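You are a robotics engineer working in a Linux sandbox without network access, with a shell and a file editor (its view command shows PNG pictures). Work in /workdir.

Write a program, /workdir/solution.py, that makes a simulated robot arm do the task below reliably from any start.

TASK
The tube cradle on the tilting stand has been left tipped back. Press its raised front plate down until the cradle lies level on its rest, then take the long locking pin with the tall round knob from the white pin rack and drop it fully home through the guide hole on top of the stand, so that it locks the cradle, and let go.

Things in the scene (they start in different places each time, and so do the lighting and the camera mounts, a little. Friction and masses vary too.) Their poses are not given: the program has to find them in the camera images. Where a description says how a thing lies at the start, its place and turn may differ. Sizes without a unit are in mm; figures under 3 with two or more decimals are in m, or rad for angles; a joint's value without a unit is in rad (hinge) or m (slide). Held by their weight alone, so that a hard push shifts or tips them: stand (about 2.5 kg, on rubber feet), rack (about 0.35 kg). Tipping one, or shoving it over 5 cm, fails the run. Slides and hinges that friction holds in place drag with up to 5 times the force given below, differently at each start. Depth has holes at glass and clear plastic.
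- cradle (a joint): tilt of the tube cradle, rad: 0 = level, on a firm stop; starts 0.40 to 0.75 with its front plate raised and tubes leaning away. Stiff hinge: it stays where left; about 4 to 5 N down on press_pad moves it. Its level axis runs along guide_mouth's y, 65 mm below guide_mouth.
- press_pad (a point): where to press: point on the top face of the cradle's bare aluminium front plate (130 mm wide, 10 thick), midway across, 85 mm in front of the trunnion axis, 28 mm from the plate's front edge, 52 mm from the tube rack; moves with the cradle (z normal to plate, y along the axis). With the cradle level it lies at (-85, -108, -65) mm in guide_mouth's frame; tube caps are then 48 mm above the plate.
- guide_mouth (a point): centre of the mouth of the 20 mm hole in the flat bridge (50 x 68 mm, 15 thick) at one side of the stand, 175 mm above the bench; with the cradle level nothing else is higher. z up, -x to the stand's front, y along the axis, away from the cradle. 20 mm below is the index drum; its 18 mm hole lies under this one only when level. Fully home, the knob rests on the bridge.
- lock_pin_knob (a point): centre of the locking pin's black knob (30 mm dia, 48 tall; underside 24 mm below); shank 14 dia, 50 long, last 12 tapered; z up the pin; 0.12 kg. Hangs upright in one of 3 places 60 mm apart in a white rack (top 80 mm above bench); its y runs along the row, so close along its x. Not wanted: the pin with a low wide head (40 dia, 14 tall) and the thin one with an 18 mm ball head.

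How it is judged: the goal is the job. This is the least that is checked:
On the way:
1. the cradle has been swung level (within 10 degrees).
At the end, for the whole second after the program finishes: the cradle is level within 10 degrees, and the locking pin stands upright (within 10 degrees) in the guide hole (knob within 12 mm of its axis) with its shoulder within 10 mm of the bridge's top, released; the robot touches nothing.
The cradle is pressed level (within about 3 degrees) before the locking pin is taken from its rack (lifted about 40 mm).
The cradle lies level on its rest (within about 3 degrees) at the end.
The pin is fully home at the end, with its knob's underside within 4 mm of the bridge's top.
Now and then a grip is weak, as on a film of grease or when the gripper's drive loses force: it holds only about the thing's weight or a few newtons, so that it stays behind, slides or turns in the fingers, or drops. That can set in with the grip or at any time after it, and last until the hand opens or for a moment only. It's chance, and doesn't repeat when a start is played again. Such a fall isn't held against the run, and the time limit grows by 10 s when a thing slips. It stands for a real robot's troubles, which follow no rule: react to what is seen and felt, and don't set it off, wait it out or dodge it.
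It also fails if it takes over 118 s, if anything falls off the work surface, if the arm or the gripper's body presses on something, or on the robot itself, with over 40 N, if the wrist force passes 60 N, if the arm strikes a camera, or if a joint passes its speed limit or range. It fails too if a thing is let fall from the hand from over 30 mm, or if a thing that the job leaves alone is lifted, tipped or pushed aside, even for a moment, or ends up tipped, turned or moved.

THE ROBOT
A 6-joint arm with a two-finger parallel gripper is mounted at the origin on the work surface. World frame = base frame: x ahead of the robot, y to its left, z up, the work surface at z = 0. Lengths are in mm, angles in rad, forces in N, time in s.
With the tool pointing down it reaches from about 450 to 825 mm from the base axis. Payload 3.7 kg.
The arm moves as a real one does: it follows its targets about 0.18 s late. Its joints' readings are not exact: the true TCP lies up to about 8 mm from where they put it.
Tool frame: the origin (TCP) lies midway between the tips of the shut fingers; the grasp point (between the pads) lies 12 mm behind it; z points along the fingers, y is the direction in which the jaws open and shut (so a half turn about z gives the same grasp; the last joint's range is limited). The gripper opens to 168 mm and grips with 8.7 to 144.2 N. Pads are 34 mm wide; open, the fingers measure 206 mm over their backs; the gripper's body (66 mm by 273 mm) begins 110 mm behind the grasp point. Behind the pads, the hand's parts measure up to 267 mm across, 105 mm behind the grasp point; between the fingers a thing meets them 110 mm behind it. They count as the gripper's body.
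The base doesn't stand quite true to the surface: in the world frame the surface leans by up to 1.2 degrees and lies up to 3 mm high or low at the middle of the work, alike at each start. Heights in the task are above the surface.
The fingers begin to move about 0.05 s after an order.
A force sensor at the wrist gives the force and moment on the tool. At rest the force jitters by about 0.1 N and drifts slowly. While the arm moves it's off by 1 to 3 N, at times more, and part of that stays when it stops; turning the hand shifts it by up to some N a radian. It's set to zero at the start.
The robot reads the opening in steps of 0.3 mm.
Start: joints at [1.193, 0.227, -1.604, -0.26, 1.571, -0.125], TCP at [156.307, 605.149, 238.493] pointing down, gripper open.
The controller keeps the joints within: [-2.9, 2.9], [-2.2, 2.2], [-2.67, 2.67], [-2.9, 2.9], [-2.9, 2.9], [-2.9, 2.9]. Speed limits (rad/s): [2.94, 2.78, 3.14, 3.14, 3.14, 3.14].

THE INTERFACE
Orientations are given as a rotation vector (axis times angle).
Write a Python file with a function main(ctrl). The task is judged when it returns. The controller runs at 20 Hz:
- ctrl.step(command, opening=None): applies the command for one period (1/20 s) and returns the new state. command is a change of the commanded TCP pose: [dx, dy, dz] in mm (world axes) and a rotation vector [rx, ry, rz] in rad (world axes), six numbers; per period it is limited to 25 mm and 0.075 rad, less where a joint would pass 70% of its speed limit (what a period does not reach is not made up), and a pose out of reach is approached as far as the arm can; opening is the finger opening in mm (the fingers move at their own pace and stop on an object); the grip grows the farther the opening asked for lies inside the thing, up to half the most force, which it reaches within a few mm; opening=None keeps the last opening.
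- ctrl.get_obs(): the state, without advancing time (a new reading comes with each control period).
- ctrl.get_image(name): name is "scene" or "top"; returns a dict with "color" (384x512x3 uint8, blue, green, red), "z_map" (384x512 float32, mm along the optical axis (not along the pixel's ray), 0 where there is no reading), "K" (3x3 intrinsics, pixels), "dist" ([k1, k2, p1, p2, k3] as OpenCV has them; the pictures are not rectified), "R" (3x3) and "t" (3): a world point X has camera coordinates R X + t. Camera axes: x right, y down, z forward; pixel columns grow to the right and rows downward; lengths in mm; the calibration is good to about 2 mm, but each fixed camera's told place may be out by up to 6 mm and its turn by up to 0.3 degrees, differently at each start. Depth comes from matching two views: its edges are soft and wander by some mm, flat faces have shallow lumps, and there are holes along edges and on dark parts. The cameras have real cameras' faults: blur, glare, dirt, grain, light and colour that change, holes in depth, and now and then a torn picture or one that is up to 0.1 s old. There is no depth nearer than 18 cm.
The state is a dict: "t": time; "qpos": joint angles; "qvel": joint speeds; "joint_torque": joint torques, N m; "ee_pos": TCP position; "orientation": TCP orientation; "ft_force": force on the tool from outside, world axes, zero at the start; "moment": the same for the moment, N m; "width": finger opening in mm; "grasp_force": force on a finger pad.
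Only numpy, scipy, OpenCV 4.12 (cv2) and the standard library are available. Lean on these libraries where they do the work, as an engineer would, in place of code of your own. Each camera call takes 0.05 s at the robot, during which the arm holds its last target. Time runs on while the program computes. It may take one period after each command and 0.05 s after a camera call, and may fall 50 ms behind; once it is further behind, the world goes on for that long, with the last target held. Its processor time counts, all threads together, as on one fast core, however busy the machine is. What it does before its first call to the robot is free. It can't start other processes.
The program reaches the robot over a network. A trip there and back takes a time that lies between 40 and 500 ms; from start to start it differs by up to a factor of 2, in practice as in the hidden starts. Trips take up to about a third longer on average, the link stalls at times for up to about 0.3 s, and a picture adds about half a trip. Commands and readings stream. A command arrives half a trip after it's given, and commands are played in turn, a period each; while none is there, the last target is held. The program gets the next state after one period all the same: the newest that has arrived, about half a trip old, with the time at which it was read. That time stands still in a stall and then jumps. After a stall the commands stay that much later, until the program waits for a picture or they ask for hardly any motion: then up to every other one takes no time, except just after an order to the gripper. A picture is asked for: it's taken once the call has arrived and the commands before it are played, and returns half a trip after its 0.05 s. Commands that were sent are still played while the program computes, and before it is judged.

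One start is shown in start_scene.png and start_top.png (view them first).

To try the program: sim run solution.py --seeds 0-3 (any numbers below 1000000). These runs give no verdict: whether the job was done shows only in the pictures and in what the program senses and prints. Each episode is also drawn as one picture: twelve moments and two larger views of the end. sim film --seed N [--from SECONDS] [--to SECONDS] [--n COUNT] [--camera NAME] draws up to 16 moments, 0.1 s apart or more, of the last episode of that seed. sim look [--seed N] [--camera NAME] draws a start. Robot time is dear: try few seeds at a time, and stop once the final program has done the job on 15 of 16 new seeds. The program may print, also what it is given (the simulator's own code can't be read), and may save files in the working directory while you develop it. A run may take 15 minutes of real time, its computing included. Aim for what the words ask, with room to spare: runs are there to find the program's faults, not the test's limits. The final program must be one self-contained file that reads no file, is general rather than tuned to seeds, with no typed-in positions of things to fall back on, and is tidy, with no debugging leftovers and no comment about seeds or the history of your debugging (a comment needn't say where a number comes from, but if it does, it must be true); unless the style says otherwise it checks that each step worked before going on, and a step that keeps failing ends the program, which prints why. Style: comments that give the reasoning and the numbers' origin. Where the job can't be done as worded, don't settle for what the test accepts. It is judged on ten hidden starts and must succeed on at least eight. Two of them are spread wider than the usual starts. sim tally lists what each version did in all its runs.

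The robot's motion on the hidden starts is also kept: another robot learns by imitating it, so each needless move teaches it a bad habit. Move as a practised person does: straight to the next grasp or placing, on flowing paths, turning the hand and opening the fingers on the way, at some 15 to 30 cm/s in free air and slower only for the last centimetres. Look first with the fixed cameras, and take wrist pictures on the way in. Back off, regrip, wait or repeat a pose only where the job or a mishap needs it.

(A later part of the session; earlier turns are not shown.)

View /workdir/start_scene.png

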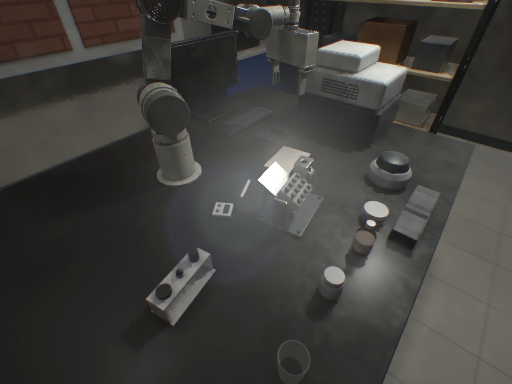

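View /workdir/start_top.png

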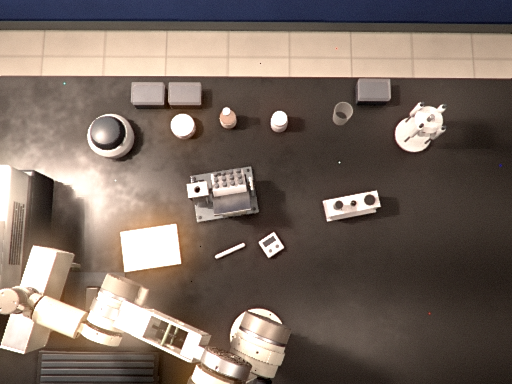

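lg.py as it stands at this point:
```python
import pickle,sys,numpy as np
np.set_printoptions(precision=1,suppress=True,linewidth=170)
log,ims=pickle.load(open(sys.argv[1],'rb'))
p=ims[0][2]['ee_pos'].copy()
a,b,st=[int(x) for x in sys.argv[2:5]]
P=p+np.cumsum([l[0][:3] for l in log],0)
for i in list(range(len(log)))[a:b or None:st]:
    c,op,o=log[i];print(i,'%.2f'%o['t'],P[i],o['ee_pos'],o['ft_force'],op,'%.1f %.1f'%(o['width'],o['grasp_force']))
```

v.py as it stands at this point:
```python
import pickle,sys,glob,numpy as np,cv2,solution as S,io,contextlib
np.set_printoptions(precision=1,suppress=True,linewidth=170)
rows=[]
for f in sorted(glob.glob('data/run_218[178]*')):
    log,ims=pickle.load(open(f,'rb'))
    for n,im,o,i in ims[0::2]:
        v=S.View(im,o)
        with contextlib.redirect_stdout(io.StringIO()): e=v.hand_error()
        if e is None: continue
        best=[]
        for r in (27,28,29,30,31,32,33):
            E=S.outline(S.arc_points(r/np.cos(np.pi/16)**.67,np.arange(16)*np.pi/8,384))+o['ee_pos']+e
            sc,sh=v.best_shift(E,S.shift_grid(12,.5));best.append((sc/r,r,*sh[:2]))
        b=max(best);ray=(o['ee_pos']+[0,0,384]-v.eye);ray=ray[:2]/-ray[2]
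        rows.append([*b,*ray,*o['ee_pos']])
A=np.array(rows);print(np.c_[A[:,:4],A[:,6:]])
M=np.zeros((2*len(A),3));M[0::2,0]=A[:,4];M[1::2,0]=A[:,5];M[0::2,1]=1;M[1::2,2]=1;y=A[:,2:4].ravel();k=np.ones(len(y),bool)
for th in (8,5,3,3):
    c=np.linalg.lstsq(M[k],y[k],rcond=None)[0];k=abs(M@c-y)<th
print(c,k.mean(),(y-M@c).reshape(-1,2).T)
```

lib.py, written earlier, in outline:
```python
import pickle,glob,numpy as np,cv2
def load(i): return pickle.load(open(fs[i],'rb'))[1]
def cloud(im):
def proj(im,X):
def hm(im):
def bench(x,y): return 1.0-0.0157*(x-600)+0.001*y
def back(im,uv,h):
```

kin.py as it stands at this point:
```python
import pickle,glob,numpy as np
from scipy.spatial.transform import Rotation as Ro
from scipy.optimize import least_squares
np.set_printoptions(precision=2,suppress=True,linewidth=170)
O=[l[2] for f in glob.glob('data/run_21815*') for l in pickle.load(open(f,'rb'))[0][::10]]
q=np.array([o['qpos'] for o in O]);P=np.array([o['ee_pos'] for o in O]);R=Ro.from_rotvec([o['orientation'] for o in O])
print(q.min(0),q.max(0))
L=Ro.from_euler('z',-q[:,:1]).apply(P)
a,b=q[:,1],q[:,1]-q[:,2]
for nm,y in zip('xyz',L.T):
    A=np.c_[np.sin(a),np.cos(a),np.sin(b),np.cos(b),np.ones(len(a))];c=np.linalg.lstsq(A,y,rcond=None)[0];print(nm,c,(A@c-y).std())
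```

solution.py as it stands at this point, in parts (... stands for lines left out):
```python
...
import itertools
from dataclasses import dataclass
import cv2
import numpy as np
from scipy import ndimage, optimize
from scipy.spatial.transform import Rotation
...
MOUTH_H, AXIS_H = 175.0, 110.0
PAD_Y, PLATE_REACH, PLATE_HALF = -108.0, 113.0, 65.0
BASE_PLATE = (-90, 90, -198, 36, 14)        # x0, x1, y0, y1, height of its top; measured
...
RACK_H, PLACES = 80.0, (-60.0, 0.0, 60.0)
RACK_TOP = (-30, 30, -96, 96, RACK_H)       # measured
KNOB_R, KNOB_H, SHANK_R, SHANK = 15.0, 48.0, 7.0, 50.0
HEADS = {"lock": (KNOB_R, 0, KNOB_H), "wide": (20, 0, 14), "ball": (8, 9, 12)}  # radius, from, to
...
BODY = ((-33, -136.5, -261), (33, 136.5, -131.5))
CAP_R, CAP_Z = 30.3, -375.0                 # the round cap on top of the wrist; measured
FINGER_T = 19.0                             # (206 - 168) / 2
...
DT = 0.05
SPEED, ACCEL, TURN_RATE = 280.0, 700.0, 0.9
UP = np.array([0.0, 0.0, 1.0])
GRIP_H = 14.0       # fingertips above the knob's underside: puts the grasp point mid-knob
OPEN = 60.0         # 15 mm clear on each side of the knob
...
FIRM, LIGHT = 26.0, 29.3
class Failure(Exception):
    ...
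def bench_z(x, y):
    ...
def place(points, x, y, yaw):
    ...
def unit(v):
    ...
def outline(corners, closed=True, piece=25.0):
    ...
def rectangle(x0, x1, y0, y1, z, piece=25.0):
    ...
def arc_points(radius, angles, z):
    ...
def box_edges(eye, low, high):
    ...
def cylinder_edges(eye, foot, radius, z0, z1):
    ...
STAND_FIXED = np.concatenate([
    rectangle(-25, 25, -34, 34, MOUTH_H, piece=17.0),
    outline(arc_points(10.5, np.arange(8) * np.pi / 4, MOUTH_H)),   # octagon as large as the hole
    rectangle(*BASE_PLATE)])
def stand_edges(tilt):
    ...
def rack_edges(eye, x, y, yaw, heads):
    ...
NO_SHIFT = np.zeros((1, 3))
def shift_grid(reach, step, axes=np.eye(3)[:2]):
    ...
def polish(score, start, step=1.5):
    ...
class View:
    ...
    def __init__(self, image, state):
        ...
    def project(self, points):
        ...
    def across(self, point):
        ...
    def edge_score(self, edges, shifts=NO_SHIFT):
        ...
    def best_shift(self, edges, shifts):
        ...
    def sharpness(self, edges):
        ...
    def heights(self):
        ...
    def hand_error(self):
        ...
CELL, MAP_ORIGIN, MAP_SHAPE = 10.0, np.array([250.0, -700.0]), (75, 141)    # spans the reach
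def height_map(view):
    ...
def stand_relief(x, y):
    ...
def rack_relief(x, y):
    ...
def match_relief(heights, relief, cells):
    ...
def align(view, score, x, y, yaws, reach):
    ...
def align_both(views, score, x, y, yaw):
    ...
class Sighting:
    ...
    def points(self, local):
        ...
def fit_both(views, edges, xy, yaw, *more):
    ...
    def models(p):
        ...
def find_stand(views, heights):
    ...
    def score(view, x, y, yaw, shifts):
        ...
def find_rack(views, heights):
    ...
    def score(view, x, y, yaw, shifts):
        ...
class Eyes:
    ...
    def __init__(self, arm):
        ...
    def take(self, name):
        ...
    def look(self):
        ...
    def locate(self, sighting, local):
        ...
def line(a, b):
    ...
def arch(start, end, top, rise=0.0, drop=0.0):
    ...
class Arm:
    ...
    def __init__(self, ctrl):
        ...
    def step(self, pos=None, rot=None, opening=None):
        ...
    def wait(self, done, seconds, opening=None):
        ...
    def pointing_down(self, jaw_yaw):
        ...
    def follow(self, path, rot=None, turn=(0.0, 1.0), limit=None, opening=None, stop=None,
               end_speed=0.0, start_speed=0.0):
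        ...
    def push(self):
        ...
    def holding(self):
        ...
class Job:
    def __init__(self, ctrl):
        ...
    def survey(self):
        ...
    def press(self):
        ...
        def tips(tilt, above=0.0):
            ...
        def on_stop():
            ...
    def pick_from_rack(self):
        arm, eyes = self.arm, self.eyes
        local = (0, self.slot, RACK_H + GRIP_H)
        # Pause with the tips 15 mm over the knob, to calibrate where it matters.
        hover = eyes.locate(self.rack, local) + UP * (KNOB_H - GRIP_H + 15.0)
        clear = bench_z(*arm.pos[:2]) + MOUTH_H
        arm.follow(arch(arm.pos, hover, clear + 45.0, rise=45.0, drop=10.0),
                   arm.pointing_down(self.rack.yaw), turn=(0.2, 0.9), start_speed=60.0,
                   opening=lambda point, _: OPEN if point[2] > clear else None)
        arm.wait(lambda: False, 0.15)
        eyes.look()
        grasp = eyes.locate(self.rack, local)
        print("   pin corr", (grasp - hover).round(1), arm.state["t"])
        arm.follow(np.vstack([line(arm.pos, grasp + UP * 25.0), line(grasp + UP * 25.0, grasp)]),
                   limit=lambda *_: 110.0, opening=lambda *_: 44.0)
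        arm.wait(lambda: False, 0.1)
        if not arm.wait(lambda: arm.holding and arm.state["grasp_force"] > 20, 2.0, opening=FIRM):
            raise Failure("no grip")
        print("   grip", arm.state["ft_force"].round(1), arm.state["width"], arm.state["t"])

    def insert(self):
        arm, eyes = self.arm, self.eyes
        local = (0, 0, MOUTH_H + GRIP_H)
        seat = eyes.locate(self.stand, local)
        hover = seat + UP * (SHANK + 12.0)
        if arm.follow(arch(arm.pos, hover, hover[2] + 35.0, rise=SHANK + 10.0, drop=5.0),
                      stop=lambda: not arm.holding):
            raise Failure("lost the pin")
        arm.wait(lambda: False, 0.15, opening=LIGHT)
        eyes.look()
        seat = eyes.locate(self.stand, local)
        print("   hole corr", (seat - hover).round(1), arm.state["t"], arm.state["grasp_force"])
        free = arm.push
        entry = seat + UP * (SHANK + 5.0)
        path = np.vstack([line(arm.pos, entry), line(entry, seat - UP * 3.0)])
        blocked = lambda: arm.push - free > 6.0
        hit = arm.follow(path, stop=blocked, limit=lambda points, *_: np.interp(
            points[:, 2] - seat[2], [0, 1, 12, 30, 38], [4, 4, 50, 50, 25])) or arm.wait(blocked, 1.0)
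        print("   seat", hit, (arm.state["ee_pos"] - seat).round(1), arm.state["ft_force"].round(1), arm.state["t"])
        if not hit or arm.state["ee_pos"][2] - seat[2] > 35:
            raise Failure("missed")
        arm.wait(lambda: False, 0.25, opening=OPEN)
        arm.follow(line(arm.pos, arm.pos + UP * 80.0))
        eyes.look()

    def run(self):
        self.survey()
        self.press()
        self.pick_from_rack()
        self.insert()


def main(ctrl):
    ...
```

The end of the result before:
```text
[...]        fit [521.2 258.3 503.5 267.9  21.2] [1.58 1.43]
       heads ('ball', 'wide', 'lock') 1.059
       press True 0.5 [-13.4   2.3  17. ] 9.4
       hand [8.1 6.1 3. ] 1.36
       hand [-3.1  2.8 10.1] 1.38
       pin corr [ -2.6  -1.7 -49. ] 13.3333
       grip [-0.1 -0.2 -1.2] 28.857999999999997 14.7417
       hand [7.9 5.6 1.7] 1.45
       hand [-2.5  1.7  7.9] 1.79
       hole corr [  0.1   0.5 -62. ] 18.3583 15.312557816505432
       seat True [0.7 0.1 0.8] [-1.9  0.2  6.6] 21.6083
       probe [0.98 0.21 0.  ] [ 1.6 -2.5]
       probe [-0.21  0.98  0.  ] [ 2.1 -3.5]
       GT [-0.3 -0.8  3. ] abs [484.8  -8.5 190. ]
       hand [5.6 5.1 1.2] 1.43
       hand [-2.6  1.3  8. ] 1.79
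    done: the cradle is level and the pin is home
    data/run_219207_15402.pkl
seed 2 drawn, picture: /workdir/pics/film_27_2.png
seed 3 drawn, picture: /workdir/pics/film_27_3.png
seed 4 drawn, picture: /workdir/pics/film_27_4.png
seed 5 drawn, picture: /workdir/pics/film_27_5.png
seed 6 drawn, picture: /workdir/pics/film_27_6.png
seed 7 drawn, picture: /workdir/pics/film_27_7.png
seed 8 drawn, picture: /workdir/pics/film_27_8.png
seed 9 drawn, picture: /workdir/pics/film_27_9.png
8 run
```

```bash
cd /workdir; python3 lg.py data/run_219091_13886.pkl 195 560 6;  cat > v.py <<'E'
import pickle,re,numpy as np,cv2,solution as S,io,contextlib
from scipy.spatial.transform import Rotation
np.set_printoptions(precision=1,suppress=True,linewidth=170)
txt=open('probe.log').read()
for g,f in re.findall(r'abs \[(.*?)\].*?(data/run\S+)',txt,re.S):
    g=np.array(g.split(),float);log,ims=pickle.load(open(f,'rb'))
    with contextlib.redirect_stdout(io.StringIO()):
        V=[S.View(im,o) for n,im,o,i in ims];st,_=S.find_stand(V[:2],S.height_map(V[0]));P=st.points((0,0,175))
        out=[]
        for k in (4,6):
            v=V[k];o=v.state;e=v.hand_error();R=Rotation.from_rotvec(o['orientation']).as_matrix()
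            cap=S.outline(S.arc_points(S.CAP_R,np.arange(16)*np.pi/8,S.CAP_Z))@R.T+o['ee_pos'];ax=v.across(cap.mean((0,1)))
            ec=v.best_shift(cap,e+S.shift_grid(8,.4,ax))[1]
            for x in (e,ec):
                ray=P[0]-v.eye;q=P[0]-x;q=q+ray*(P[0][2]-q[2])/ray[2];out.append((q-g)[:2])
        es=V[5].hand_error();B=V[5].across(P[1]);gg=np.r_[g[:2]+[.1,.2],P[1][2]]
    print(g[:2],*out,'scene',B@(P[1]-es-gg),B[0,:2].round(2))
E
python3 v.py
```

```text
195 12.40 [526.9  93.7 169.2] [498.3 -54.6 218.8] [-0.1  0.   0.3] None 59.9 0.0
201 12.72 [527.8  98.2 140.2] [515.2  30.6 207.2] [0.2 1.5 0.7] None 59.9 0.0
207 14.32 [526.1  98.7 132.3] [527.9  98.4 140.7] [-0.2  0.1 -0.4] 44.0 59.9 0.0
213 14.62 [522.7  99.8  99.3] [527.9  98.4 140.7] [-0.   0.1 -0.4] 44.0 59.9 0.0
219 14.92 [522.7  99.8  91.3] [526.5  99.1 131.3] [-0.3 -0.9  0.1] 26.0 44.2 0.0
225 15.21 [522.7  99.8  91.3] [522.2 100.  100.1] [-0.8 -0.  -0.8] 26.0 43.9 0.0
231 15.53 [522.7  99.8  91.3] [522.9 100.   92.1] [ 0.2 -0.2 -1.1] 26.0 34.4 0.1
237 15.82 [522.7  99.8 113.2] [522.9 100.   92.1] [ 0.1 -0.2 -0.9] None 28.9 71.8
243 16.14 [522.6  96.3 189.1] [522.9 100.   92.1] [ 0.2 -0.3 -0.6] None 28.9 71.8
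249 16.40 [522.   54.9 257.1] [520.7  99.9 105.1] [-0.9 -0.6 -3.4] None 28.9 71.8
255 16.75 [520.8 -23.8 282.8] [523.2  96.1 188.5] [ 0.5  0.4 -1.9] None 28.9 71.8
261 17.04 [ 519.6 -107.8  282.1] [523.1  57.  254.9] [0.  1.6 0.1] None 28.9 71.8
267 17.27 [ 518.5 -181.8  269.1] [522.2  -1.4 279.8] [ 0.5 -1.1 -2.3] None 29.8 11.7
273 17.66 [ 518.3 -195.2  248.7] [ 519.8 -107.9  283.2] [ 0.4 -1.2 -1.7] None 28.9 72.1
279 19.18 [ 518.  -195.   245.5] [ 518.3 -195.   249.2] [ 0.1 -0.3 -1.8] None 29.5 12.4
285 19.43 [ 517.7 -194.7  238. ] [ 518.3 -195.   249.2] [ 0.2 -0.3 -1.8] None 29.5 12.4
291 19.81 [ 517.7 -194.7  230.6] [ 518.1 -194.8  245.9] [ 0.6 -0.4 -1.5] None 29.5 12.4
297 20.11 [ 517.7 -194.7  222.9] [ 517.8 -194.7  238.5] [-0.2 -0.5 -2.3] None 29.5 12.4
303 20.42 [ 517.7 -194.7  209.7] [ 517.8 -194.7  230.9] [-0.3 -0.2 -2.3] None 29.5 12.4
309 20.71 [ 517.7 -194.7  195.3] [ 517.8 -194.7  223.3] [-0.4 -0.7 -1.6] None 29.5 12.4
315 21.02 [ 517.7 -194.7  189.2] [ 517.7 -194.6  209.6] [-0.3  0.5 -2.4] None 29.5 12.4
321 21.31 [ 517.7 -194.7  187.4] [ 517.6 -194.6  196. ] [ 0.1 -0.1 -2.2] None 29.5 12.4
327 21.59 [ 517.7 -194.7  186.2] [ 517.8 -194.7  190.3] [-0.2 -0.3 -1.8] None 29.5 12.4
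333 21.88 [ 517.7 -194.7  189.7] [ 518.8 -195.2  189.8] [-4.4  2.1 12.8] 26.0 29.5 12.7
339 22.20 [ 517.7 -194.7  189.7] [ 519.4 -195.4  189.4] [-7.   3.5 20.3] 26.0 29.5 13.7
345 22.48 [ 517.7 -194.7  189.7] [ 518.2 -194.7  189.7] [ 1.1 -0.6  4. ] 26.0 28.9 72.0
351 22.77 [ 518.1 -194.8  189.7] [ 517.7 -194.4  189.8] [ 0.9 -0.5  1.8] None 28.9 72.0
357 23.10 [ 518.9 -194.9  189.7] [ 517.6 -194.4  189.8] [ 0.1 -0.1 -0.7] None 28.9 72.0
363 23.39 [ 519.7 -195.1  189.7] [ 518.1 -194.5  190.5] [ 0.3 -0.1 -1.5] None 29.2 39.8
369 23.71 [ 520.6 -195.2  189.7] [ 519.  -194.7  190.1] [-1.4  0.3 -1.7] None 29.2 39.8
375 24.01 [ 518.5 -194.9  189.7] [ 519.8 -194.9  190. ] [-4.   0.9 -0.6] None 29.2 39.8
381 24.31 [ 517.3 -194.7  189.7] [ 520.4 -195.2  190. ] [-7.   1.3  0.4] None 29.2 39.8
387 24.61 [ 516.6 -194.5  189.7] [ 519.1 -194.4  190.2] [-0.7  0.3 -1.5] None 29.2 39.8
393 24.91 [ 515.7 -194.4  189.7] [ 517.5 -194.4  190.3] [ 0.1 -0.  -1.4] None 29.2 39.8
399 25.22 [ 514.8 -194.3  189.7] [ 516.5 -194.3  190.3] [ 0.4  0.2 -1.3] None 29.2 39.8
405 25.48 [ 513.9 -194.1  189.7] [ 515.7 -194.2  190.3] [ 0.3 -0.2 -0.7] None 29.2 39.8
411 25.80 [ 513.  -194.   189.7] [ 514.9 -194.1  190.3] [ 1.1  0.  -0.5] None 29.2 39.8
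417 26.11 [ 513.  -193.9  189.7] [ 514.2 -193.9  190.5] [ 3.6 -0.3 -0.5] None 29.2 39.8
423 26.39 [ 517.7 -194.5  189.7] [ 513.6 -193.7  190.7] [ 6.5 -0.9 -0.6] None 29.2 39.8
429 26.72 [ 517.8 -193.8  189.7] [ 514.8 -194.3  190.7] [-0.5  0.1  0.3] None 29.2 39.8
435 26.98 [ 517.8 -193.   189.7] [ 517.3 -194.6  189.9] [ 0.  -1.   0.5] None 29.2 39.8
441 27.23 [ 517.9 -192.1  189.7] [ 517.6 -193.8  189.9] [-0.1 -0.9  0. ] None 29.2 39.8
447 27.62 [ 517.9 -191.2  189.7] [ 518.  -192.7  190.1] [ 0.1 -0.6 -2.3] None 29.2 39.8
453 27.92 [ 518.  -190.3  189.7] [ 518.  -191.9  190.4] [-0.1 -0.9 -2. ] None 29.2 39.8
459 28.22 [ 518.  -189.4  189.7] [ 518.  -190.8  190.2] [-0.2 -1.  -1.1] None 29.2 39.8
465 28.52 [ 518.1 -188.5  189.7] [ 518.  -190.   190.3] [-0.1 -1.2 -0.1] None 29.2 39.8
471 28.82 [ 518.1 -187.6  189.7] [ 518.2 -189.1  190.4] [-0.1 -1.3  0.6] None 29.2 39.8
477 29.12 [ 518.2 -186.9  189.7] [ 518.3 -188.3  190.4] [ 0.5 -2.   1.3] None 29.2 39.8
483 29.38 [ 517.  -193.6  189.7] [ 518.3 -187.4  190.3] [ 0.5 -2.   1.9] None 29.2 39.8
489 29.68 [ 516.8 -195.   189.7] [ 518.3 -186.8  190.3] [ 1.2 -1.9  2.2] None 29.2 39.8
495 29.98 [ 516.7 -195.8  189.7] [ 517.  -191.5  189.8] [-0.1 -0.3 -0.4] None 29.2 39.8
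501 30.28 [ 516.5 -196.7  189.7] [ 516.9 -194.4  190. ] [-0.   0.  -1.4] None 29.2 39.8
507 30.62 [ 516.4 -197.6  189.7] [ 516.8 -195.6  190.2] [-0.1  0.1 -1.8] None 29.2 39.8
513 30.89 [ 516.2 -198.5  189.7] [ 516.6 -196.6  190.2] [ 0.1  0.3 -1.4] None 29.2 39.8
519 31.20 [ 516.1 -199.4  189.7] [ 516.5 -197.6  190.3] [ 0.1  1.  -0.2] None 29.2 39.8
525 31.48 [ 515.9 -200.3  189.7] [ 516.4 -198.4  190.4] [0.1 1.5 0.7] None 29.2 39.8
531 31.80 [ 515.8 -201.1  189.7] [ 516.3 -199.3  190.4] [0.3 1.5 1.7] None 29.2 39.8
537 32.09 [ 515.6 -202.   189.7] [ 516.1 -200.2  190.3] [0.6 1.5 1.8] None 29.2 39.8
543 32.42 [ 515.6 -202.5  189.7] [ 515.9 -201.2  190.3] [0.7 1.5 2.1] None 29.2 39.8
549 32.67 [ 516.9 -194.6  187.7] [ 515.7 -201.8  190.2] [0.7 1.3 1.8] None 29.2 39.8
555 32.98 [ 516.9 -194.6  188.6] [ 515.7 -201.8  190.2] [-0.2 -1.5 -0.5] None 29.2 39.8
[553.9 390. ] [2.6 1. ] [ 2.8 -3.6] [3.5 4.7] [ 6.1 -1.5] scene [3.6 0.9] [0.9 0.4]
[ 516.9 -194.6] [ 0.3 -0.5] [ 0.1 -0.9] [ 2.8 -1.1] [ 3.4 -2.4] scene [0.8 3.5] [0.6 0.8]
[674.9 201.7] [ 0.5 -0.5] [ 1.4 -1.4] [ 3.1 -1. ] [ 2.  -1.6] scene [1.2 1.2] [0.9 0.3]
[ 644.1 -137.3] [-3.7 -1.1] [-1.8 -4.6] [ 0.3 -1.9] [ 2.7 -5.5] scene [-1.5  4.8] [0.8 0.6]
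[559.9 280.2] [-0.2  0.5] [ 3.2 -1.8] [3.3 1.7] [6.4 0.2] scene [4.2 1.5] [0.9 0.4]
[527.1 -52.8] [-0.3  0.2] [-0.2  1.8] [2.6 0.4] [3.1 2. ] scene [-0.9  0.5] [0.8 0.6]
[580.2 289.7] [-1.   1.5] [ 0.7 -1.8] [3.3 1.5] [3.5 0.7] scene [5.4 1.4] [0.9 0.4]
[484.8  -8.5] [-1.2 -0.4] [ 0.1 -2.3] [1.1 0.2] [ 6.2 -6. ] scene [2.3 1.7] [0.8 0.7]
```

```bash
cd /workdir; cat > gf.py <<'E'
import pickle,sys,numpy as np
for f in sys.argv[1:]:
    log,ims=pickle.load(open(f,'rb'));last=-9;op=None;s=f+' '
    for c,o_,o in log:
        if o_ is not None and o_!=op: op=o_; s+='<%s> '%round(op,1)
        if o['width']>20 and abs(o['grasp_force']-last)>3: last=o['grasp_force'];s+='%.1f:%.0f '%(o['t'],last)
    print(s)
E
python3 gf.py $(grep -o 'data/run\S*' probe.log) data/run_2188*; python3 lg.py data/run_219091_13886.pkl 258 278 1
```

View /workdir/pics/film_27_3.png

```text
data/run_219068_13884.pkl <0.0> 2.3:0 <60.0> <44.0> <26.0> 12.5:72 <29.3> 16.4:15 19.6:18 <26.0> 20.1:72 <60.0> 27.5:0 
data/run_219091_13886.pkl <0.0> 2.7:0 <60.0> <44.0> <26.0> 15.6:72 17.3:14 17.3:66 17.4:72 <29.3> 19.1:12 <26.0> 22.3:46 22.3:72 23.1:53 23.2:41 <60.0> 33.2:0 
data/run_219089_13891.pkl <0.0> 2.6:0 <60.0> <44.0> <26.0> 13.7:72 <29.3> 17.9:14 <26.0> 21.4:72 21.6:30 21.7:10 <60.0> 33.2:0 
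data/run_219062_13893.pkl <0.0> 2.3:0 <60.0> <44.0> <26.0> 14.4:72 <29.3> 17.9:15 <26.0> 21.4:47 21.4:72 <60.0> 29.6:26 29.6:0 
data/run_219159_15136.pkl <0.0> 1.6:0 <60.0> <44.0> <26.0> 12.8:72 <29.3> 17.2:15 <26.0> 20.5:18 21.0:70 <60.0> 29.0:0 
data/run_219162_15139.pkl <0.0> 1.9:0 <60.0> <44.0> <26.0> 14.2:72 <29.3> 17.8:16 <26.0> 21.4:72 <60.0> 29.6:0 
data/run_219190_15398.pkl <0.0> 2.2:0 <60.0> <44.0> <26.0> 13.0:68 13.0:72 <29.3> 17.4:14 <26.0> 21.0:72 <60.0> 27.4:0 
data/run_219207_15402.pkl <0.0> 2.2:0 <60.0> <44.0> <26.0> 14.7:72 <29.3> 18.4:15 <26.0> 22.2:70 <60.0> 30.6:26 30.6:0 
data/run_218807_10457.pkl <0.0> 1.6:0 <60.0> <44.0> <26.0> 13.7:47 13.7:72 <29.3> 17.2:15 <60.0> 20.5:1 
data/run_218808_10453.pkl <0.0> 1.6:0 <60.0> <44.0> <26.0> 13.9:68 13.9:72 <29.3> 18.1:13 <60.0> 21.9:5 22.0:0 
data/run_218808_10456.pkl <0.0> 1.2:0 <60.0> <44.0> <26.0> 11.4:48 11.5:72 <29.3> 15.2:15 <60.0> 18.7:19 18.8:8 18.9:0 
258 16.90 [520.2 -65.8 283.6] [523.4  81.6 227. ] [-0.4  2.4 -1.1] None 28.9 71.8
259 16.95 [520.  -79.8 283.3] [523.4  74.1 238. ] [-0.4  2.1 -0.2] None 28.9 71.8
260 16.99 [519.8 -93.8 282.8] [523.3  66.9 246.2] [ 0.4  0.8 -0.2] None 28.9 71.8
261 17.04 [ 519.6 -107.8  282.1] [523.1  57.  254.9] [0.  1.6 0.1] None 28.9 71.8
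262 17.11 [ 519.4 -121.8  281.1] [522.9  41.9 264.8] [0.7 0.9 0.5] None 28.9 71.8
263 17.16 [ 519.1 -135.7  279.7] [522.7  29.6 270.7] [ 0.4  1.3 -2. ] None 28.9 71.8
264 17.21 [ 518.9 -149.6  277.8] [522.5  16.6 275.3] [ 0.6 -0.1 -0.6] None 28.9 72.3
265 17.26 [ 518.8 -162.2  275.4] [522.3   3.2 278.9] [ 0.2 -0.7 -2.4] None 29.5 14.5
266 17.27 [ 518.6 -173.   272.5] [522.2   0.9 279.4] [ 0.6 -0.7 -2.3] None 29.5 12.7
267 17.27 [ 518.5 -181.8  269.1] [522.2  -1.4 279.8] [ 0.5 -1.1 -2.3] None 29.8 11.7
268 17.32 [ 518.4 -188.3  265.2] [521.9 -15.1 282. ] [ 0.3 -0.8 -1.8] None 28.9 66.0
269 17.38 [ 518.3 -192.6  261.1] [521.6 -29.  283.5] [ 0.6 -0.9 -1.6] None 28.9 72.1
270 17.48 [ 518.3 -194.8  256.6] [521.1 -59.2 285.1] [ 0.4 -0.  -2.3] None 28.9 72.1
271 17.52 [ 518.3 -195.2  252.2] [520.8 -70.9 285.1] [-0.7 -0.2 -1.9] None 28.9 72.1
272 17.57 [ 518.3 -195.2  249.6] [520.2 -84.7 284.5] [-0.9  0.5 -1.6] None 28.9 72.1
273 17.66 [ 518.3 -195.2  248.7] [ 519.8 -107.9  283.2] [ 0.4 -1.2 -1.7] None 28.9 72.1
274 17.70 [ 518.3 -195.2  248.7] [ 519.6 -119.6  282.3] [ 1.5  0.4 -0.7] 29.3 28.9 72.1
275 17.74 [ 518.3 -195.2  248.7] [ 519.5 -131.1  281.1] [ 0.6 -1.1 -0.8] 29.3 28.9 72.1
276 17.79 [ 518.3 -195.2  248.7] [ 519.3 -144.4  279.2] [ 0.5 -0.4 -0.6] 29.3 28.9 72.1
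277 19.11 [ 518.2 -195.1  248. ] [ 518.4 -195.   249.2] [ 0.2 -0.1 -1.9] None 29.5 12.4
```

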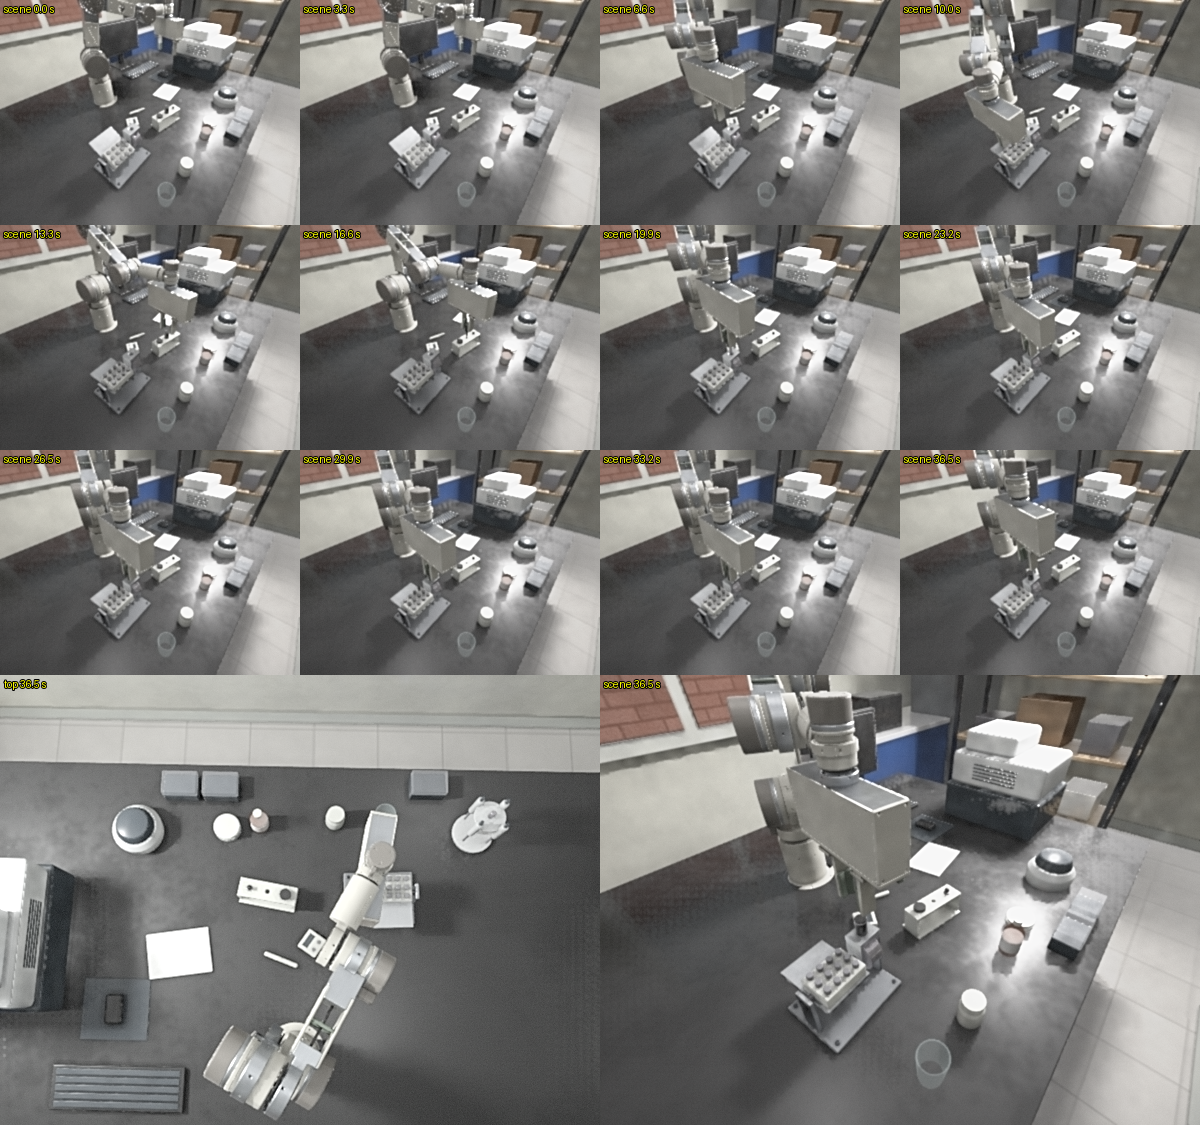

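```bash
cd /workdir; python3 - <<'E'
s=open('solution.py').read()
s=s.replace('''        self.insert()
''','''        arm, eyes = self.arm, self.eyes
        hover = eyes.locate(self.stand, (0, 0, MOUTH_H + GRIP_H + 62)); p0 = arm.pos.copy()
        frac = 0.3 + (self.tilt * 1000 % 1) * 0.25
        far = lambda p: np.linalg.norm((p - p0)[:2]) > frac * np.linalg.norm((hover - p0)[:2])
        arm.follow(arch(arm.pos, hover, hover[2] + 35.0, rise=60.0, drop=5.0), opening=lambda p, _: 31.5 if far(p) else None)
        arm.follow(arch(arm.pos, np.array([200., 580, 300]), 300))
        arm.wait(lambda: False, 0.5); eyes.look()
        arm.follow(arch(arm.pos, np.array([550., 300, 350]), 300)); R = arm.rot
        for w in ([.7,0,0],[0,.7,0],[0,-.6,0],[-.6,0,0]):
            arm.follow(line(arm.pos, arm.pos + [0, -40, 0]), Rotation.from_rotvec(w) * R)
''')
open('drop.py','w').write(s+open('rec.txt').read())
E
sim run drop.py --seeds 10-13 | grep -v "hand\|fit" | tee drop.log
```

```text
seed 10: ran (27.9 s, 0.93 s of it while the program computed)
  peaks (forces smoothed over 0.04 s; joint_speed as a share of its limit): {'wrist_N': 37.75, 'joint_speed': 0.7}
  printed:
       heads ('wide', 'ball', 'lock') 1.089
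       press True 0.25 [-12.7  -4.4  15.3] 7.6
       pin corr [ -2.5   1.4 -49. ] 11.3333
       grip [-0.2 -0.1 -0.8] 29.164999999999996 12.625
    done: the cradle is level and the pin is home
    data/run_219426_21665.pkl
seed 11: ran (28.52 s, 0.95 s of it while the program computed)
  peaks (forces smoothed over 0.04 s; joint_speed as a share of its limit): {'wrist_N': 32.36, 'joint_speed': 0.7}
  printed:
       heads ('lock', 'ball', 'wide') 1.093
       press True 0.26 [-12.1  -2.7  14.5] 7.6083
       pin corr [ -7.8  -0.9 -48.9] 11.65
       grip [ 0.   0.3 -1. ] 28.857999999999997 13.1083
    done: the cradle is level and the pin is home
    data/run_219429_21667.pkl
seed 12: ran (31.72 s, 1.08 s of it while the program computed)
  peaks (forces smoothed over 0.04 s; joint_speed as a share of its limit): {'wrist_N': 36.16, 'joint_speed': 0.7}
  printed:
       heads ('ball', 'wide', 'lock') 1.071
       press True 0.16 [-8.8  4.  11.3] 9.7583
       pin corr [ -1.5  -1.  -49. ] 13.925
       grip [ 0.1 -0.5 -1.3] 29.779 15.2417
    done: the cradle is level and the pin is home
    data/run_219445_21673.pkl
seed 13: ran (30.87 s, 0.82 s of it while the program computed)
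  peaks (forces smoothed over 0.04 s; joint_speed as a share of its limit): {'wrist_N': 51.46, 'joint_speed': 0.7}
  printed:
       heads ('ball', 'lock', 'wide') 1.058
       press True 0.48 [-13.3   4.8  18.2] 9.25
       pin corr [ -3.4  -0.6 -48.9] 13.3333
       grip [ 0.6 -0.3 -0.7] 28.857999999999997 14.825
    done: the cradle is level and the pin is home
    data/run_219437_21672.pkl
seed 10 drawn, picture: /workdir/pics/film_31_10.png
seed 11 drawn, picture: /workdir/pics/film_31_11.png
seed 12 drawn, picture: /workdir/pics/film_31_12.png
seed 13 drawn, picture: /workdir/pics/film_31_13.png
4 run
```

```bash
cd /workdir; cat > v.py <<'E'
from lib import *
import re,sys
rows=[]
for f in re.findall(r'data/run\S+',open(sys.argv[1]).read()):
    log,ims=pickle.load(open(f,'rb'));a,b=ims[-2][1],ims[-1][1]
    F=np.array([np.linalg.norm(l[2]['ft_force']) for l in log]);print(f,F.argmax(),F.max())
    z=lambda x:cv2.resize(x,None,fx=2,fy=2,interpolation=cv2.INTER_CUBIC)
    rows.append(np.hstack([z(a['color'][100:290,140:380]),z(hm(a)[100:290,140:380]),z(b['color'][160:350,150:390]),z(hm(b)[160:350,150:390])]))
cv2.imwrite('a.png',np.vstack(rows))
E
python3 v.py drop.log; python3 gf.py $(grep -o 'data/run\S*' drop.log);  python3 lg.py data/run_219437_21672.pkl 85 150 1
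```

View /workdir/a.png

```text
data/run_219426_21665.pkl 119 38.444441765770094
data/run_219429_21667.pkl 117 33.384565311385515
data/run_219445_21673.pkl 164 37.51005296843599
data/run_219437_21672.pkl 158 51.83203825644651
data/run_219426_21665.pkl <0.0> 2.0:0 <60.0> <44.0> <26.0> 12.6:47 12.7:72 <31.5> 14.6:0 
data/run_219429_21667.pkl <0.0> 2.0:0 <60.0> <44.0> <26.0> 13.1:72 <31.5> 15.0:0 
data/run_219445_21673.pkl <0.0> 2.0:0 <60.0> <44.0> <26.0> 15.2:21 15.3:72 <31.5> 16.9:7 16.9:0 
data/run_219437_21672.pkl <0.0> 2.0:0 <60.0> <44.0> <26.0> 14.8:72 15.0:20 15.1:16 <31.5> 16.6:0 
85 6.24 [ 401.5 -159.8  142.6] [ 418.2 -161.1  173.3] [-0.7  1.5 17. ] None 0.3 5.6
86 6.29 [ 400.7 -159.7  140.3] [ 418.  -161.3  172.3] [ 0.2  3.  17.1] None 0.3 5.7
87 6.34 [ 400.  -159.6  137.9] [ 417.3 -161.3  171. ] [ 0.2  3.3 17.1] None 0.3 5.7
88 6.39 [ 399.3 -159.5  135.5] [ 416.  -161.2  169.2] [-0.5  3.1 17.2] None 0.3 5.8
89 6.44 [ 398.7 -159.5  133.1] [ 414.6 -161.   167.2] [-1.2  2.2 17. ] None 0.3 5.8
90 6.49 [ 398.1 -159.4  130.6] [ 413.3 -160.9  165.1] [-1.3  1.9 16.6] None 0.3 5.8
91 6.54 [ 397.6 -159.3  128.2] [ 411.9 -160.7  162.9] [-1.8  2.1 17. ] None 0.3 5.8
92 6.59 [ 397.2 -159.3  125.7] [ 410.6 -160.6  160.7] [-2.8  2.5 16.5] None 0.3 5.8
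93 6.64 [ 396.8 -159.2  123.3] [ 409.4 -160.5  158.6] [-3.5  2.2 15.8] None 0.3 5.8
94 6.69 [ 396.5 -159.2  120.9] [ 408.3 -160.3  156.5] [-4.3  2.5 16.2] None 0.3 5.8
95 6.74 [ 396.3 -159.2  118.8] [ 407.2 -160.2  154.4] [-4.9  2.5 16. ] None 0.3 5.8
96 6.74 [ 396.2 -159.1  117.2] [ 407.2 -160.2  154.4] [-4.9  2.5 16. ] None 0.3 5.8
97 6.78 [ 396.1 -159.1  115.8] [ 406.3 -160.2  152.6] [-4.5  2.4 16.1] None 0.3 5.8
98 6.78 [ 396.  -159.1  114.7] [ 406.3 -160.2  152.6] [-4.5  2.4 16.1] None 0.3 5.8
99 6.94 [ 396.  -159.1  113.8] [ 403.2 -159.8  144.9] [-6.5  3.6 15.3] None 0.3 5.8
100 6.99 [ 396.  -159.1  113.1] [ 402.3 -159.7  142.4] [-6.1  2.1 15.4] None 0.3 5.8
101 7.03 [ 395.9 -159.1  112.5] [ 401.6 -159.6  140.4] [-5.8  1.9 15.3] None 0.3 5.8
102 7.08 [ 395.9 -159.1  112. ] [ 400.8 -159.6  137.9] [-6.4  2.6 14.6] None 0.3 5.8
103 7.13 [ 395.9 -159.1  111.5] [ 400.1 -159.5  135.3] [-7.   2.8 14.6] None 0.6 5.8
104 7.17 [ 395.9 -159.1  111.2] [ 399.5 -159.4  133.2] [-7.7  2.5 14.7] None 0.6 5.8
105 7.22 [ 395.9 -159.1  111. ] [ 398.9 -159.3  130.9] [-6.9  2.1 13.1] None 0.3 5.7
106 7.28 [ 395.9 -159.1  110.7] [ 398.4 -159.3  128.9] [-8.4  2.7 13.7] None 0.6 5.7
107 7.32 [ 395.9 -159.1  110.5] [ 398.2 -159.2  127.3] [-8.5  2.5 13.4] None 0.6 5.7
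108 7.37 [ 395.9 -159.1  110.4] [ 397.9 -159.2  125.3] [-8.2  2.6 13.6] None 0.6 5.7
109 7.44 [ 395.9 -159.1  110.3] [ 397.3 -159.1  122.2] [-8.   1.9 13. ] None 0.6 5.7
110 7.49 [ 395.9 -159.1  110.1] [ 397.  -159.1  120.3] [-7.6  1.9 12.8] None 0.6 5.6
111 7.54 [ 395.9 -159.1  110. ] [ 396.8 -159.1  118.7] [-7.5  1.7 12.7] None 0.6 5.6
112 7.59 [ 395.9 -159.1  110. ] [ 396.7 -159.   117.3] [-7.7  1.4 12.1] None 0.6 5.6
113 7.64 [ 395.9 -159.1  109.9] [ 396.6 -159.   116.2] [-8.   1.3 12. ] None 0.6 5.6
114 7.67 [ 395.9 -159.1  109.8] [ 396.6 -159.   115.8] [-7.8  1.7 12.2] None 0.6 5.6
115 7.71 [ 395.9 -159.1  109.7] [ 396.5 -159.   115.1] [-7.8  2.2 11.8] None 0.6 5.6
116 7.76 [ 395.9 -159.1  109.6] [ 396.5 -159.   114.4] [-7.5  1.8 12.1] None 0.6 5.6
117 7.85 [ 395.9 -159.1  109.6] [ 396.4 -159.   113.4] [-8.3  2.1 11.7] None 0.6 5.6
118 7.90 [ 395.9 -159.1  109.5] [ 396.4 -159.   113. ] [-8.4  2.  11.7] None 0.6 5.6
119 7.93 [ 395.9 -159.1  109.4] [ 396.4 -159.   112.8] [-8.5  2.1 11.7] None 0.6 5.6
120 7.98 [ 395.9 -159.1  109.3] [ 396.4 -159.   112.5] [-8.7  1.9 11.5] None 0.6 5.6
121 8.03 [ 395.9 -159.1  109.3] [ 396.4 -159.   112.3] [-8.8  2.  11.6] None 0.6 5.6
122 8.07 [ 395.9 -159.1  109.2] [ 396.3 -159.   112.2] [-8.8  1.9 11.5] None 0.6 5.6
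123 8.12 [ 395.9 -159.1  109.1] [ 396.3 -159.   112. ] [-9.1  1.9 11.6] None 0.6 5.6
124 8.17 [ 395.9 -159.1  109. ] [ 396.3 -159.   111.9] [-8.8  2.  11.6] None 0.6 5.6
125 8.25 [ 395.9 -159.1  109. ] [ 396.3 -159.   111.7] [-8.8  2.  11.5] None 0.6 5.6
126 8.30 [ 395.9 -159.1  108.9] [ 396.3 -159.   111.6] [-8.9  2.5 11.6] None 0.6 5.6
127 8.35 [ 395.9 -159.1  108.8] [ 396.3 -159.   111.5] [-8.9  2.1 11.6] None 0.6 5.6
128 8.40 [ 395.9 -159.1  108.7] [ 396.3 -159.   111.4] [-8.9  2.1 11.6] None 0.6 5.6
129 8.45 [ 395.9 -159.1  108.7] [ 396.3 -159.   111.3] [-8.7  2.1 11.7] None 0.6 5.6
130 8.47 [ 395.9 -159.1  108.6] [ 396.3 -159.   111.3] [-8.8  2.1 11.5] None 0.6 5.6
131 8.50 [ 395.9 -159.1  108.5] [ 396.3 -159.   111.2] [-8.8  2.1 11.5] None 0.6 5.6
132 8.55 [ 395.9 -159.1  108.4] [ 396.3 -159.   111.2] [-8.7  2.1 11.6] None 0.6 5.6
133 8.60 [ 395.9 -159.1  108.4] [ 396.3 -159.   111.1] [-8.7  2.2 11.6] None 0.6 5.6
134 8.68 [ 395.9 -159.1  108.3] [ 396.3 -159.   111. ] [-8.7  2.  11.7] None 0.6 5.6
135 8.72 [ 395.9 -159.1  108.2] [ 396.3 -159.   110.9] [-8.7  2.  11.8] None 0.6 5.6
136 8.74 [ 395.9 -159.1  108.1] [ 396.3 -159.   110.9] [-8.7  1.9 11.8] None 0.6 5.6
137 8.79 [ 395.9 -159.1  108.1] [ 396.3 -159.   110.8] [-8.9  1.9 11.8] None 0.6 5.6
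138 8.84 [ 395.9 -159.1  108. ] [ 396.3 -159.   110.7] [-8.7  2.  11.7] None 0.6 5.6
139 8.95 [ 395.9 -159.1  107.9] [ 396.3 -159.   110.5] [-9.1  1.9 11.6] None 0.6 5.6
140 9.00 [ 395.9 -159.1  107.8] [ 396.3 -159.   110.5] [-8.8  2.1 11.7] None 0.6 5.6
141 9.05 [ 395.9 -159.1  107.8] [ 396.3 -159.   110.4] [-8.6  2.3 11.5] None 0.6 5.6
142 9.10 [ 395.9 -159.1  107.7] [ 396.3 -159.   110.3] [-8.8  1.9 11.5] None 0.6 5.6
143 9.15 [ 395.9 -159.1  107.6] [ 396.3 -159.   110.2] [-8.8  1.9 11.6] None 0.6 5.6
144 9.20 [ 395.9 -159.1  107.5] [ 396.3 -159.   110.2] [-11.4   3.5  15.3] None 0.6 7.5
145 9.25 [ 395.9 -159.1  107.5] [ 396.3 -159.   110.2] [-13.3   4.8  18.2] None 0.6 8.9
146 9.28 [ 395.9 -159.1  110.5] [ 396.3 -159.   110.1] [-14.2   5.2  19.3] None 0.6 9.5
147 9.32 [ 395.9 -159.1  114.3] [ 396.3 -159.   110.1] [-15.9   6.2  21.5] None 0.6 10.7
148 9.38 [ 395.9 -159.1  119.8] [ 396.4 -159.1  110.1] [-17.3   7.3  24.1] None 0.6 11.9
149 9.39 [ 395.9 -159.1  127.1] [ 396.4 -159.1  110.1] [-18.2   7.5  24.9] None 0.6 12.3
```

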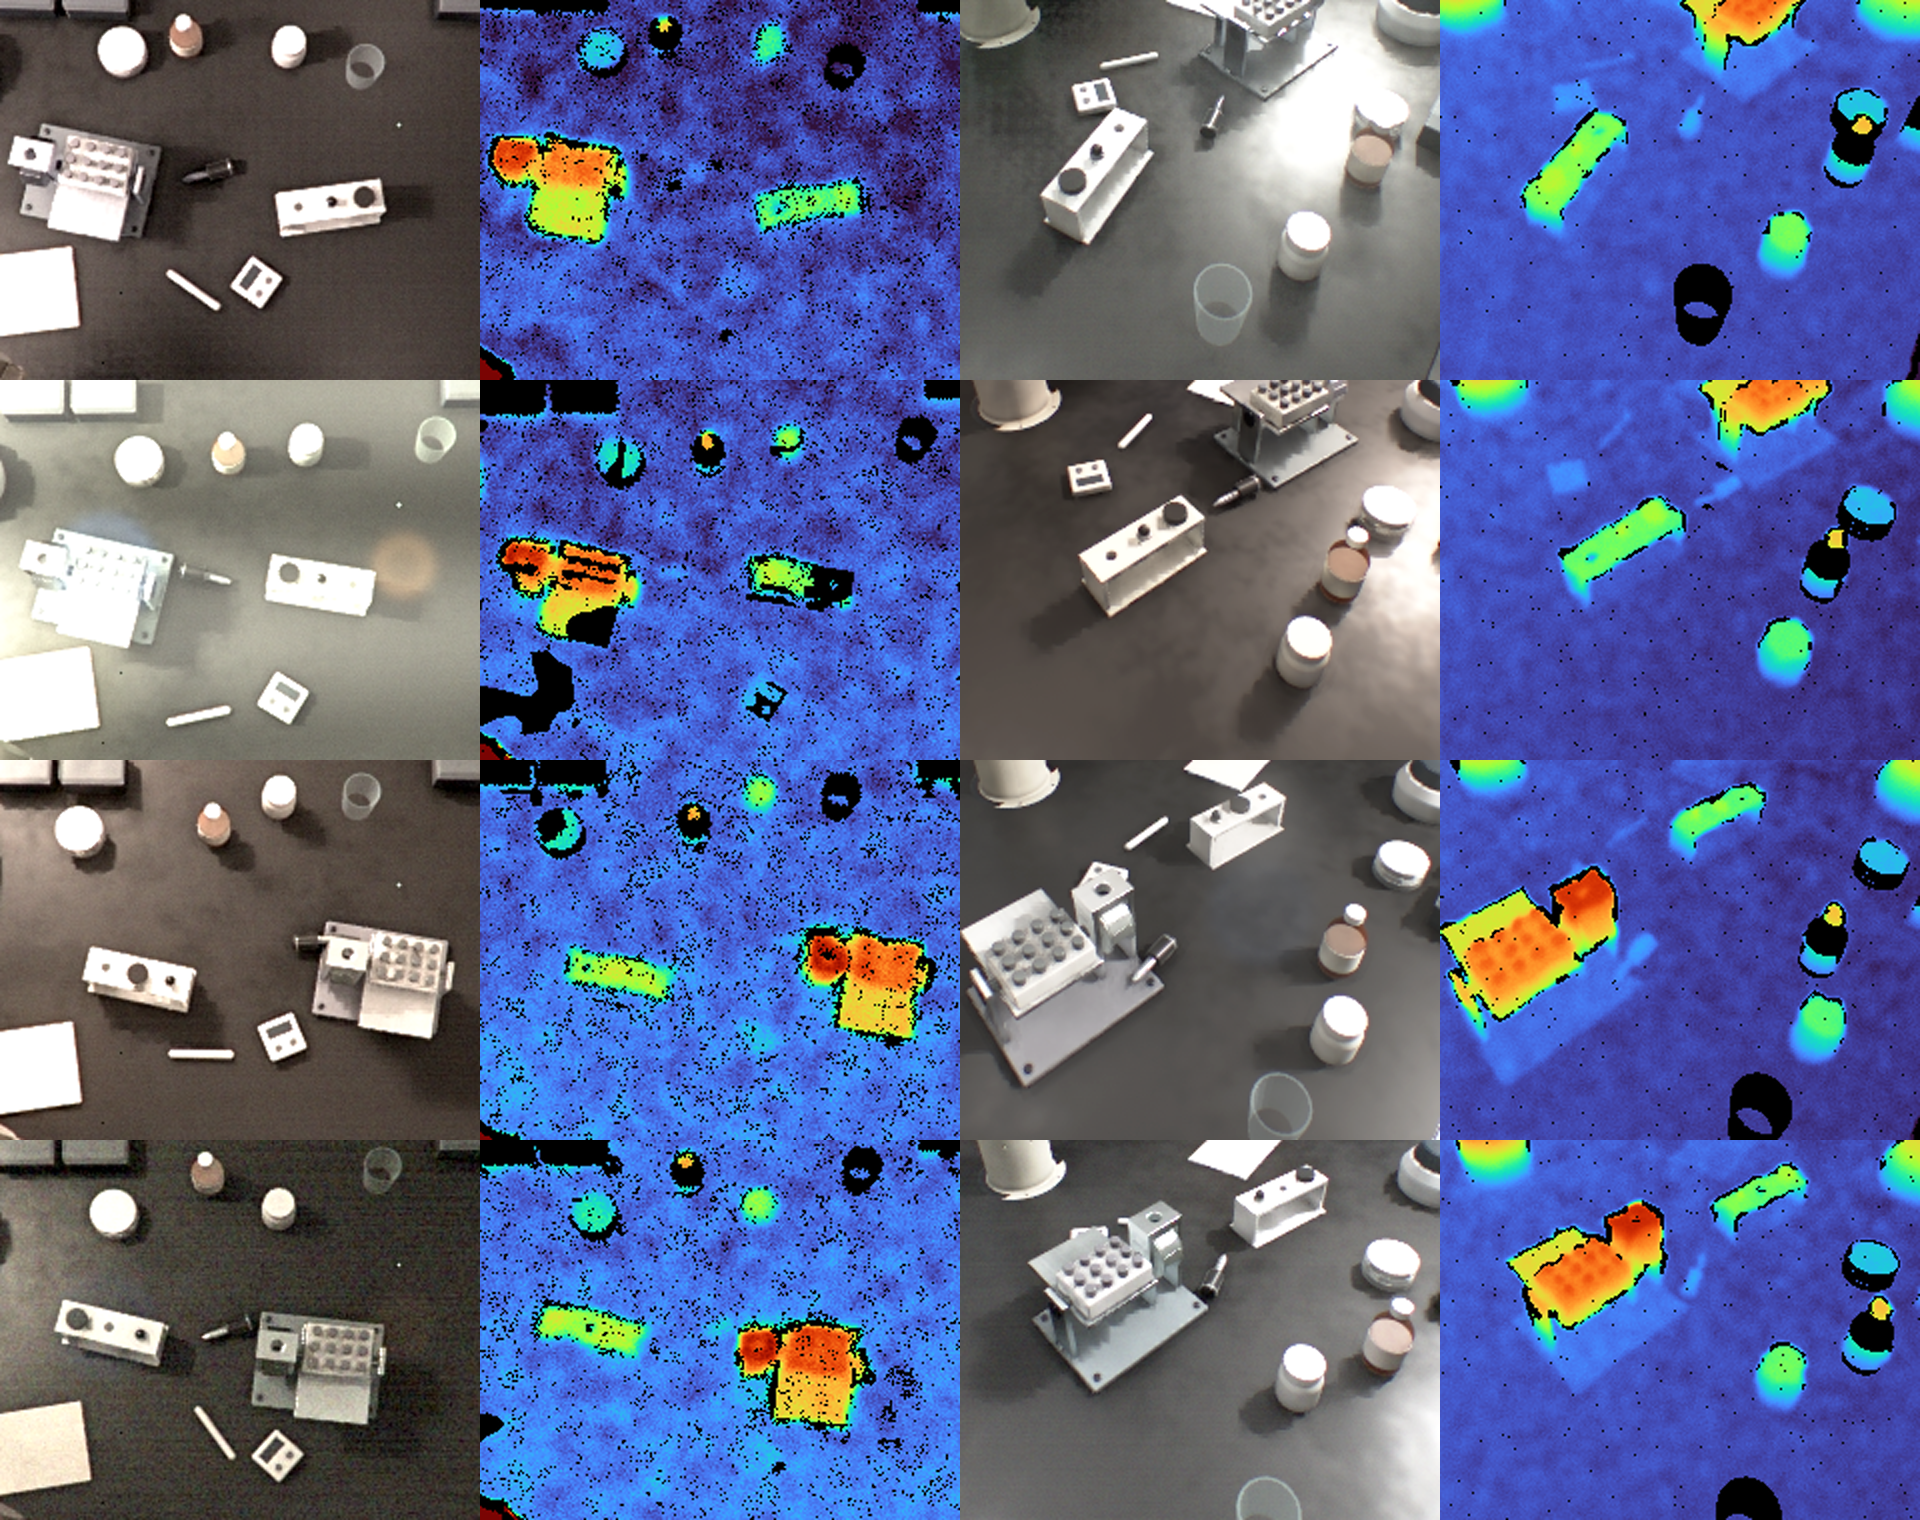

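```bash
cd /workdir; cat > kin.py <<'E'
import pickle,glob,re,numpy as np
from scipy.spatial.transform import Rotation as Ro
np.set_printoptions(precision=3,suppress=True,linewidth=170)
F=re.findall(r'data/run\S+',open('drop.log').read())
O=[l[2] for f in F for l in pickle.load(open(f,'rb'))[0][::3]]
q=np.array([o['qpos'] for o in O]);P=np.array([o['ee_pos'] for o in O]);Z=Ro.from_rotvec([o['orientation'] for o in O]).apply([0,0,1])
print(q.min(0),q.max(0),abs(np.array([o['qvel'] for o in O])).max(0))
U=Ro.from_euler('z',-q[:,:1]);L=U.apply(P);Z=U.apply(Z)
a,b=q[:,1],q[:,1]-q[:,2];c=b+q[:,3]
for nm,k,f in (('x',0,np.sin),('z',2,np.cos)):
    A=np.c_[f(a),f(b),f(c),Z[:,k],np.ones(len(a))];s=np.linalg.lstsq(A,L[:,k],rcond=None)[0];print(nm,s,(A@s-L[:,k]).std())
log=pickle.load(open(F[0],'rb'))[0]
for l in log[-200::8]: print(l[2]['ee_pos'],l[2]['qpos'],abs(l[2]['qvel']).max().round(2))
D=[]
for f in glob.glob('data/run_21[89]*'):
    log=pickle.load(open(f,'rb'))[0];i=np.argmax([l[2]['ft_force'][2] if l[2]['width']<2 else 0 for l in log]);p=log[i][2]['ee_pos']
    D.append([*p,log[i][2]['ft_force'][2]])
D=np.array(D);A=np.c_[np.ones(len(D)),D[:,0]-600,D[:,1]];s=np.linalg.lstsq(A,D[:,2]-110,rcond=None)[0];print(s*[1,100,100],len(D),D[:,2]-110-A@s)
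E
python3 kin.py
```

```text
[-0.752 -0.464 -2.462 -1.13   1.347 -2.157] [ 1.193  0.892 -0.057  1.192  2.251 -0.125] [0.693 1.305 2.185 1.831 0.916 1.012]
x [334.6  325.74 230.16 313.39   0.  ] 1.3513037818404852e-13
z [334.6  325.74 230.16 313.39 309.58] 1.4969138313103654e-13
[516.593  94.617 284.191] [ 0.032 -0.104 -1.816 -0.146  1.571 -1.704] 0.53
[530.403 198.402 283.602] [ 0.219  0.023 -1.694 -0.149  1.571 -1.516] 0.47
[546.46  314.253 274.005] [ 0.397  0.219 -1.504 -0.154  1.572 -1.339] 0.47
[552.12  355.966 251.12 ] [ 0.453  0.312 -1.456 -0.197  1.572 -1.282] 0.04
[532.319 370.1   276.529] [ 0.487  0.272 -1.429 -0.132  1.571 -1.245] 0.28
[437.475 431.883 301.698] [ 0.651  0.158 -1.494 -0.088  1.571 -1.086] 0.43
[347.656 487.914 303.662] [ 0.821  0.112 -1.54  -0.086  1.572 -0.916] 0.47
[242.938 553.18  303.762] [ 1.027  0.127 -1.523 -0.085  1.572 -0.711] 0.43
[200.089 580.193 300.516] [ 1.111  0.161 -1.491 -0.082  1.571 -0.624] 0.0
[199.945 579.903 301.771] [ 1.111  0.161 -1.486 -0.075  1.571 -0.624] 0.09
[218.298 566.175 326.653] [ 1.074  0.135 -1.44  -0.007  1.571 -0.663] 0.26
[308.314 495.283 350.324] [ 0.88   0.063 -1.449  0.053  1.571 -0.854] 0.49
[399.376 421.049 352.814] [ 0.677  0.055 -1.45   0.062  1.571 -1.057] 0.48
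[488.513 349.167 352.793] [ 0.49   0.117 -1.382  0.068  1.571 -1.243] 0.41
[545.926 302.748 350.714] [ 0.381  0.193 -1.298  0.079  1.571 -1.352] 0.1
[548.796 289.882 350.406] [ 0.275  0.113 -1.436 -0.022  1.737 -1.461] 0.83
[548.808 272.384 350.813] [ 0.052  0.002 -1.672 -0.131  2.127 -1.679] 0.9
[548.784 254.512 351.745] [-0.029  0.008 -1.658 -0.033  2.231 -1.783] 0.94
[550.855 243.487 353.44 ] [ 0.061  0.317 -1.057  0.481  2.004 -1.739] 1.78
[551.25  234.99  349.214] [ 0.131  0.785 -0.212  1.047  1.839 -1.669] 1.3
[522.883 217.941 319.137] [ 0.161  0.821 -0.216  1.107  1.743 -1.623] 1.78
[523.931 208.844 330.729] [ 0.166  0.315 -1.047  0.506  1.703 -1.599] 1.87
[523.266 201.683 329.797] [ 0.185 -0.049 -1.654 -0.073  1.647 -1.573] 1.49
[524.019 193.456 330.131] [ 0.214 -0.274 -2.173 -0.734  1.57  -1.561] 1.76
[521.08  179.012 323.544] [ 0.224 -0.285 -2.393 -1.103  1.51  -1.574] 0.77
[-3.957 -1.722 -0.105] 23 [ 0.114  0.113 -0.198  0.085 -0.092  0.207 -0.076 -0.067  0.333 -0.001  0.061  0.019 -0.301 -0.299 -0.173  0.095 -0.061  0.349 -0.116 -0.042  0.037 -0.21   0.223]
```

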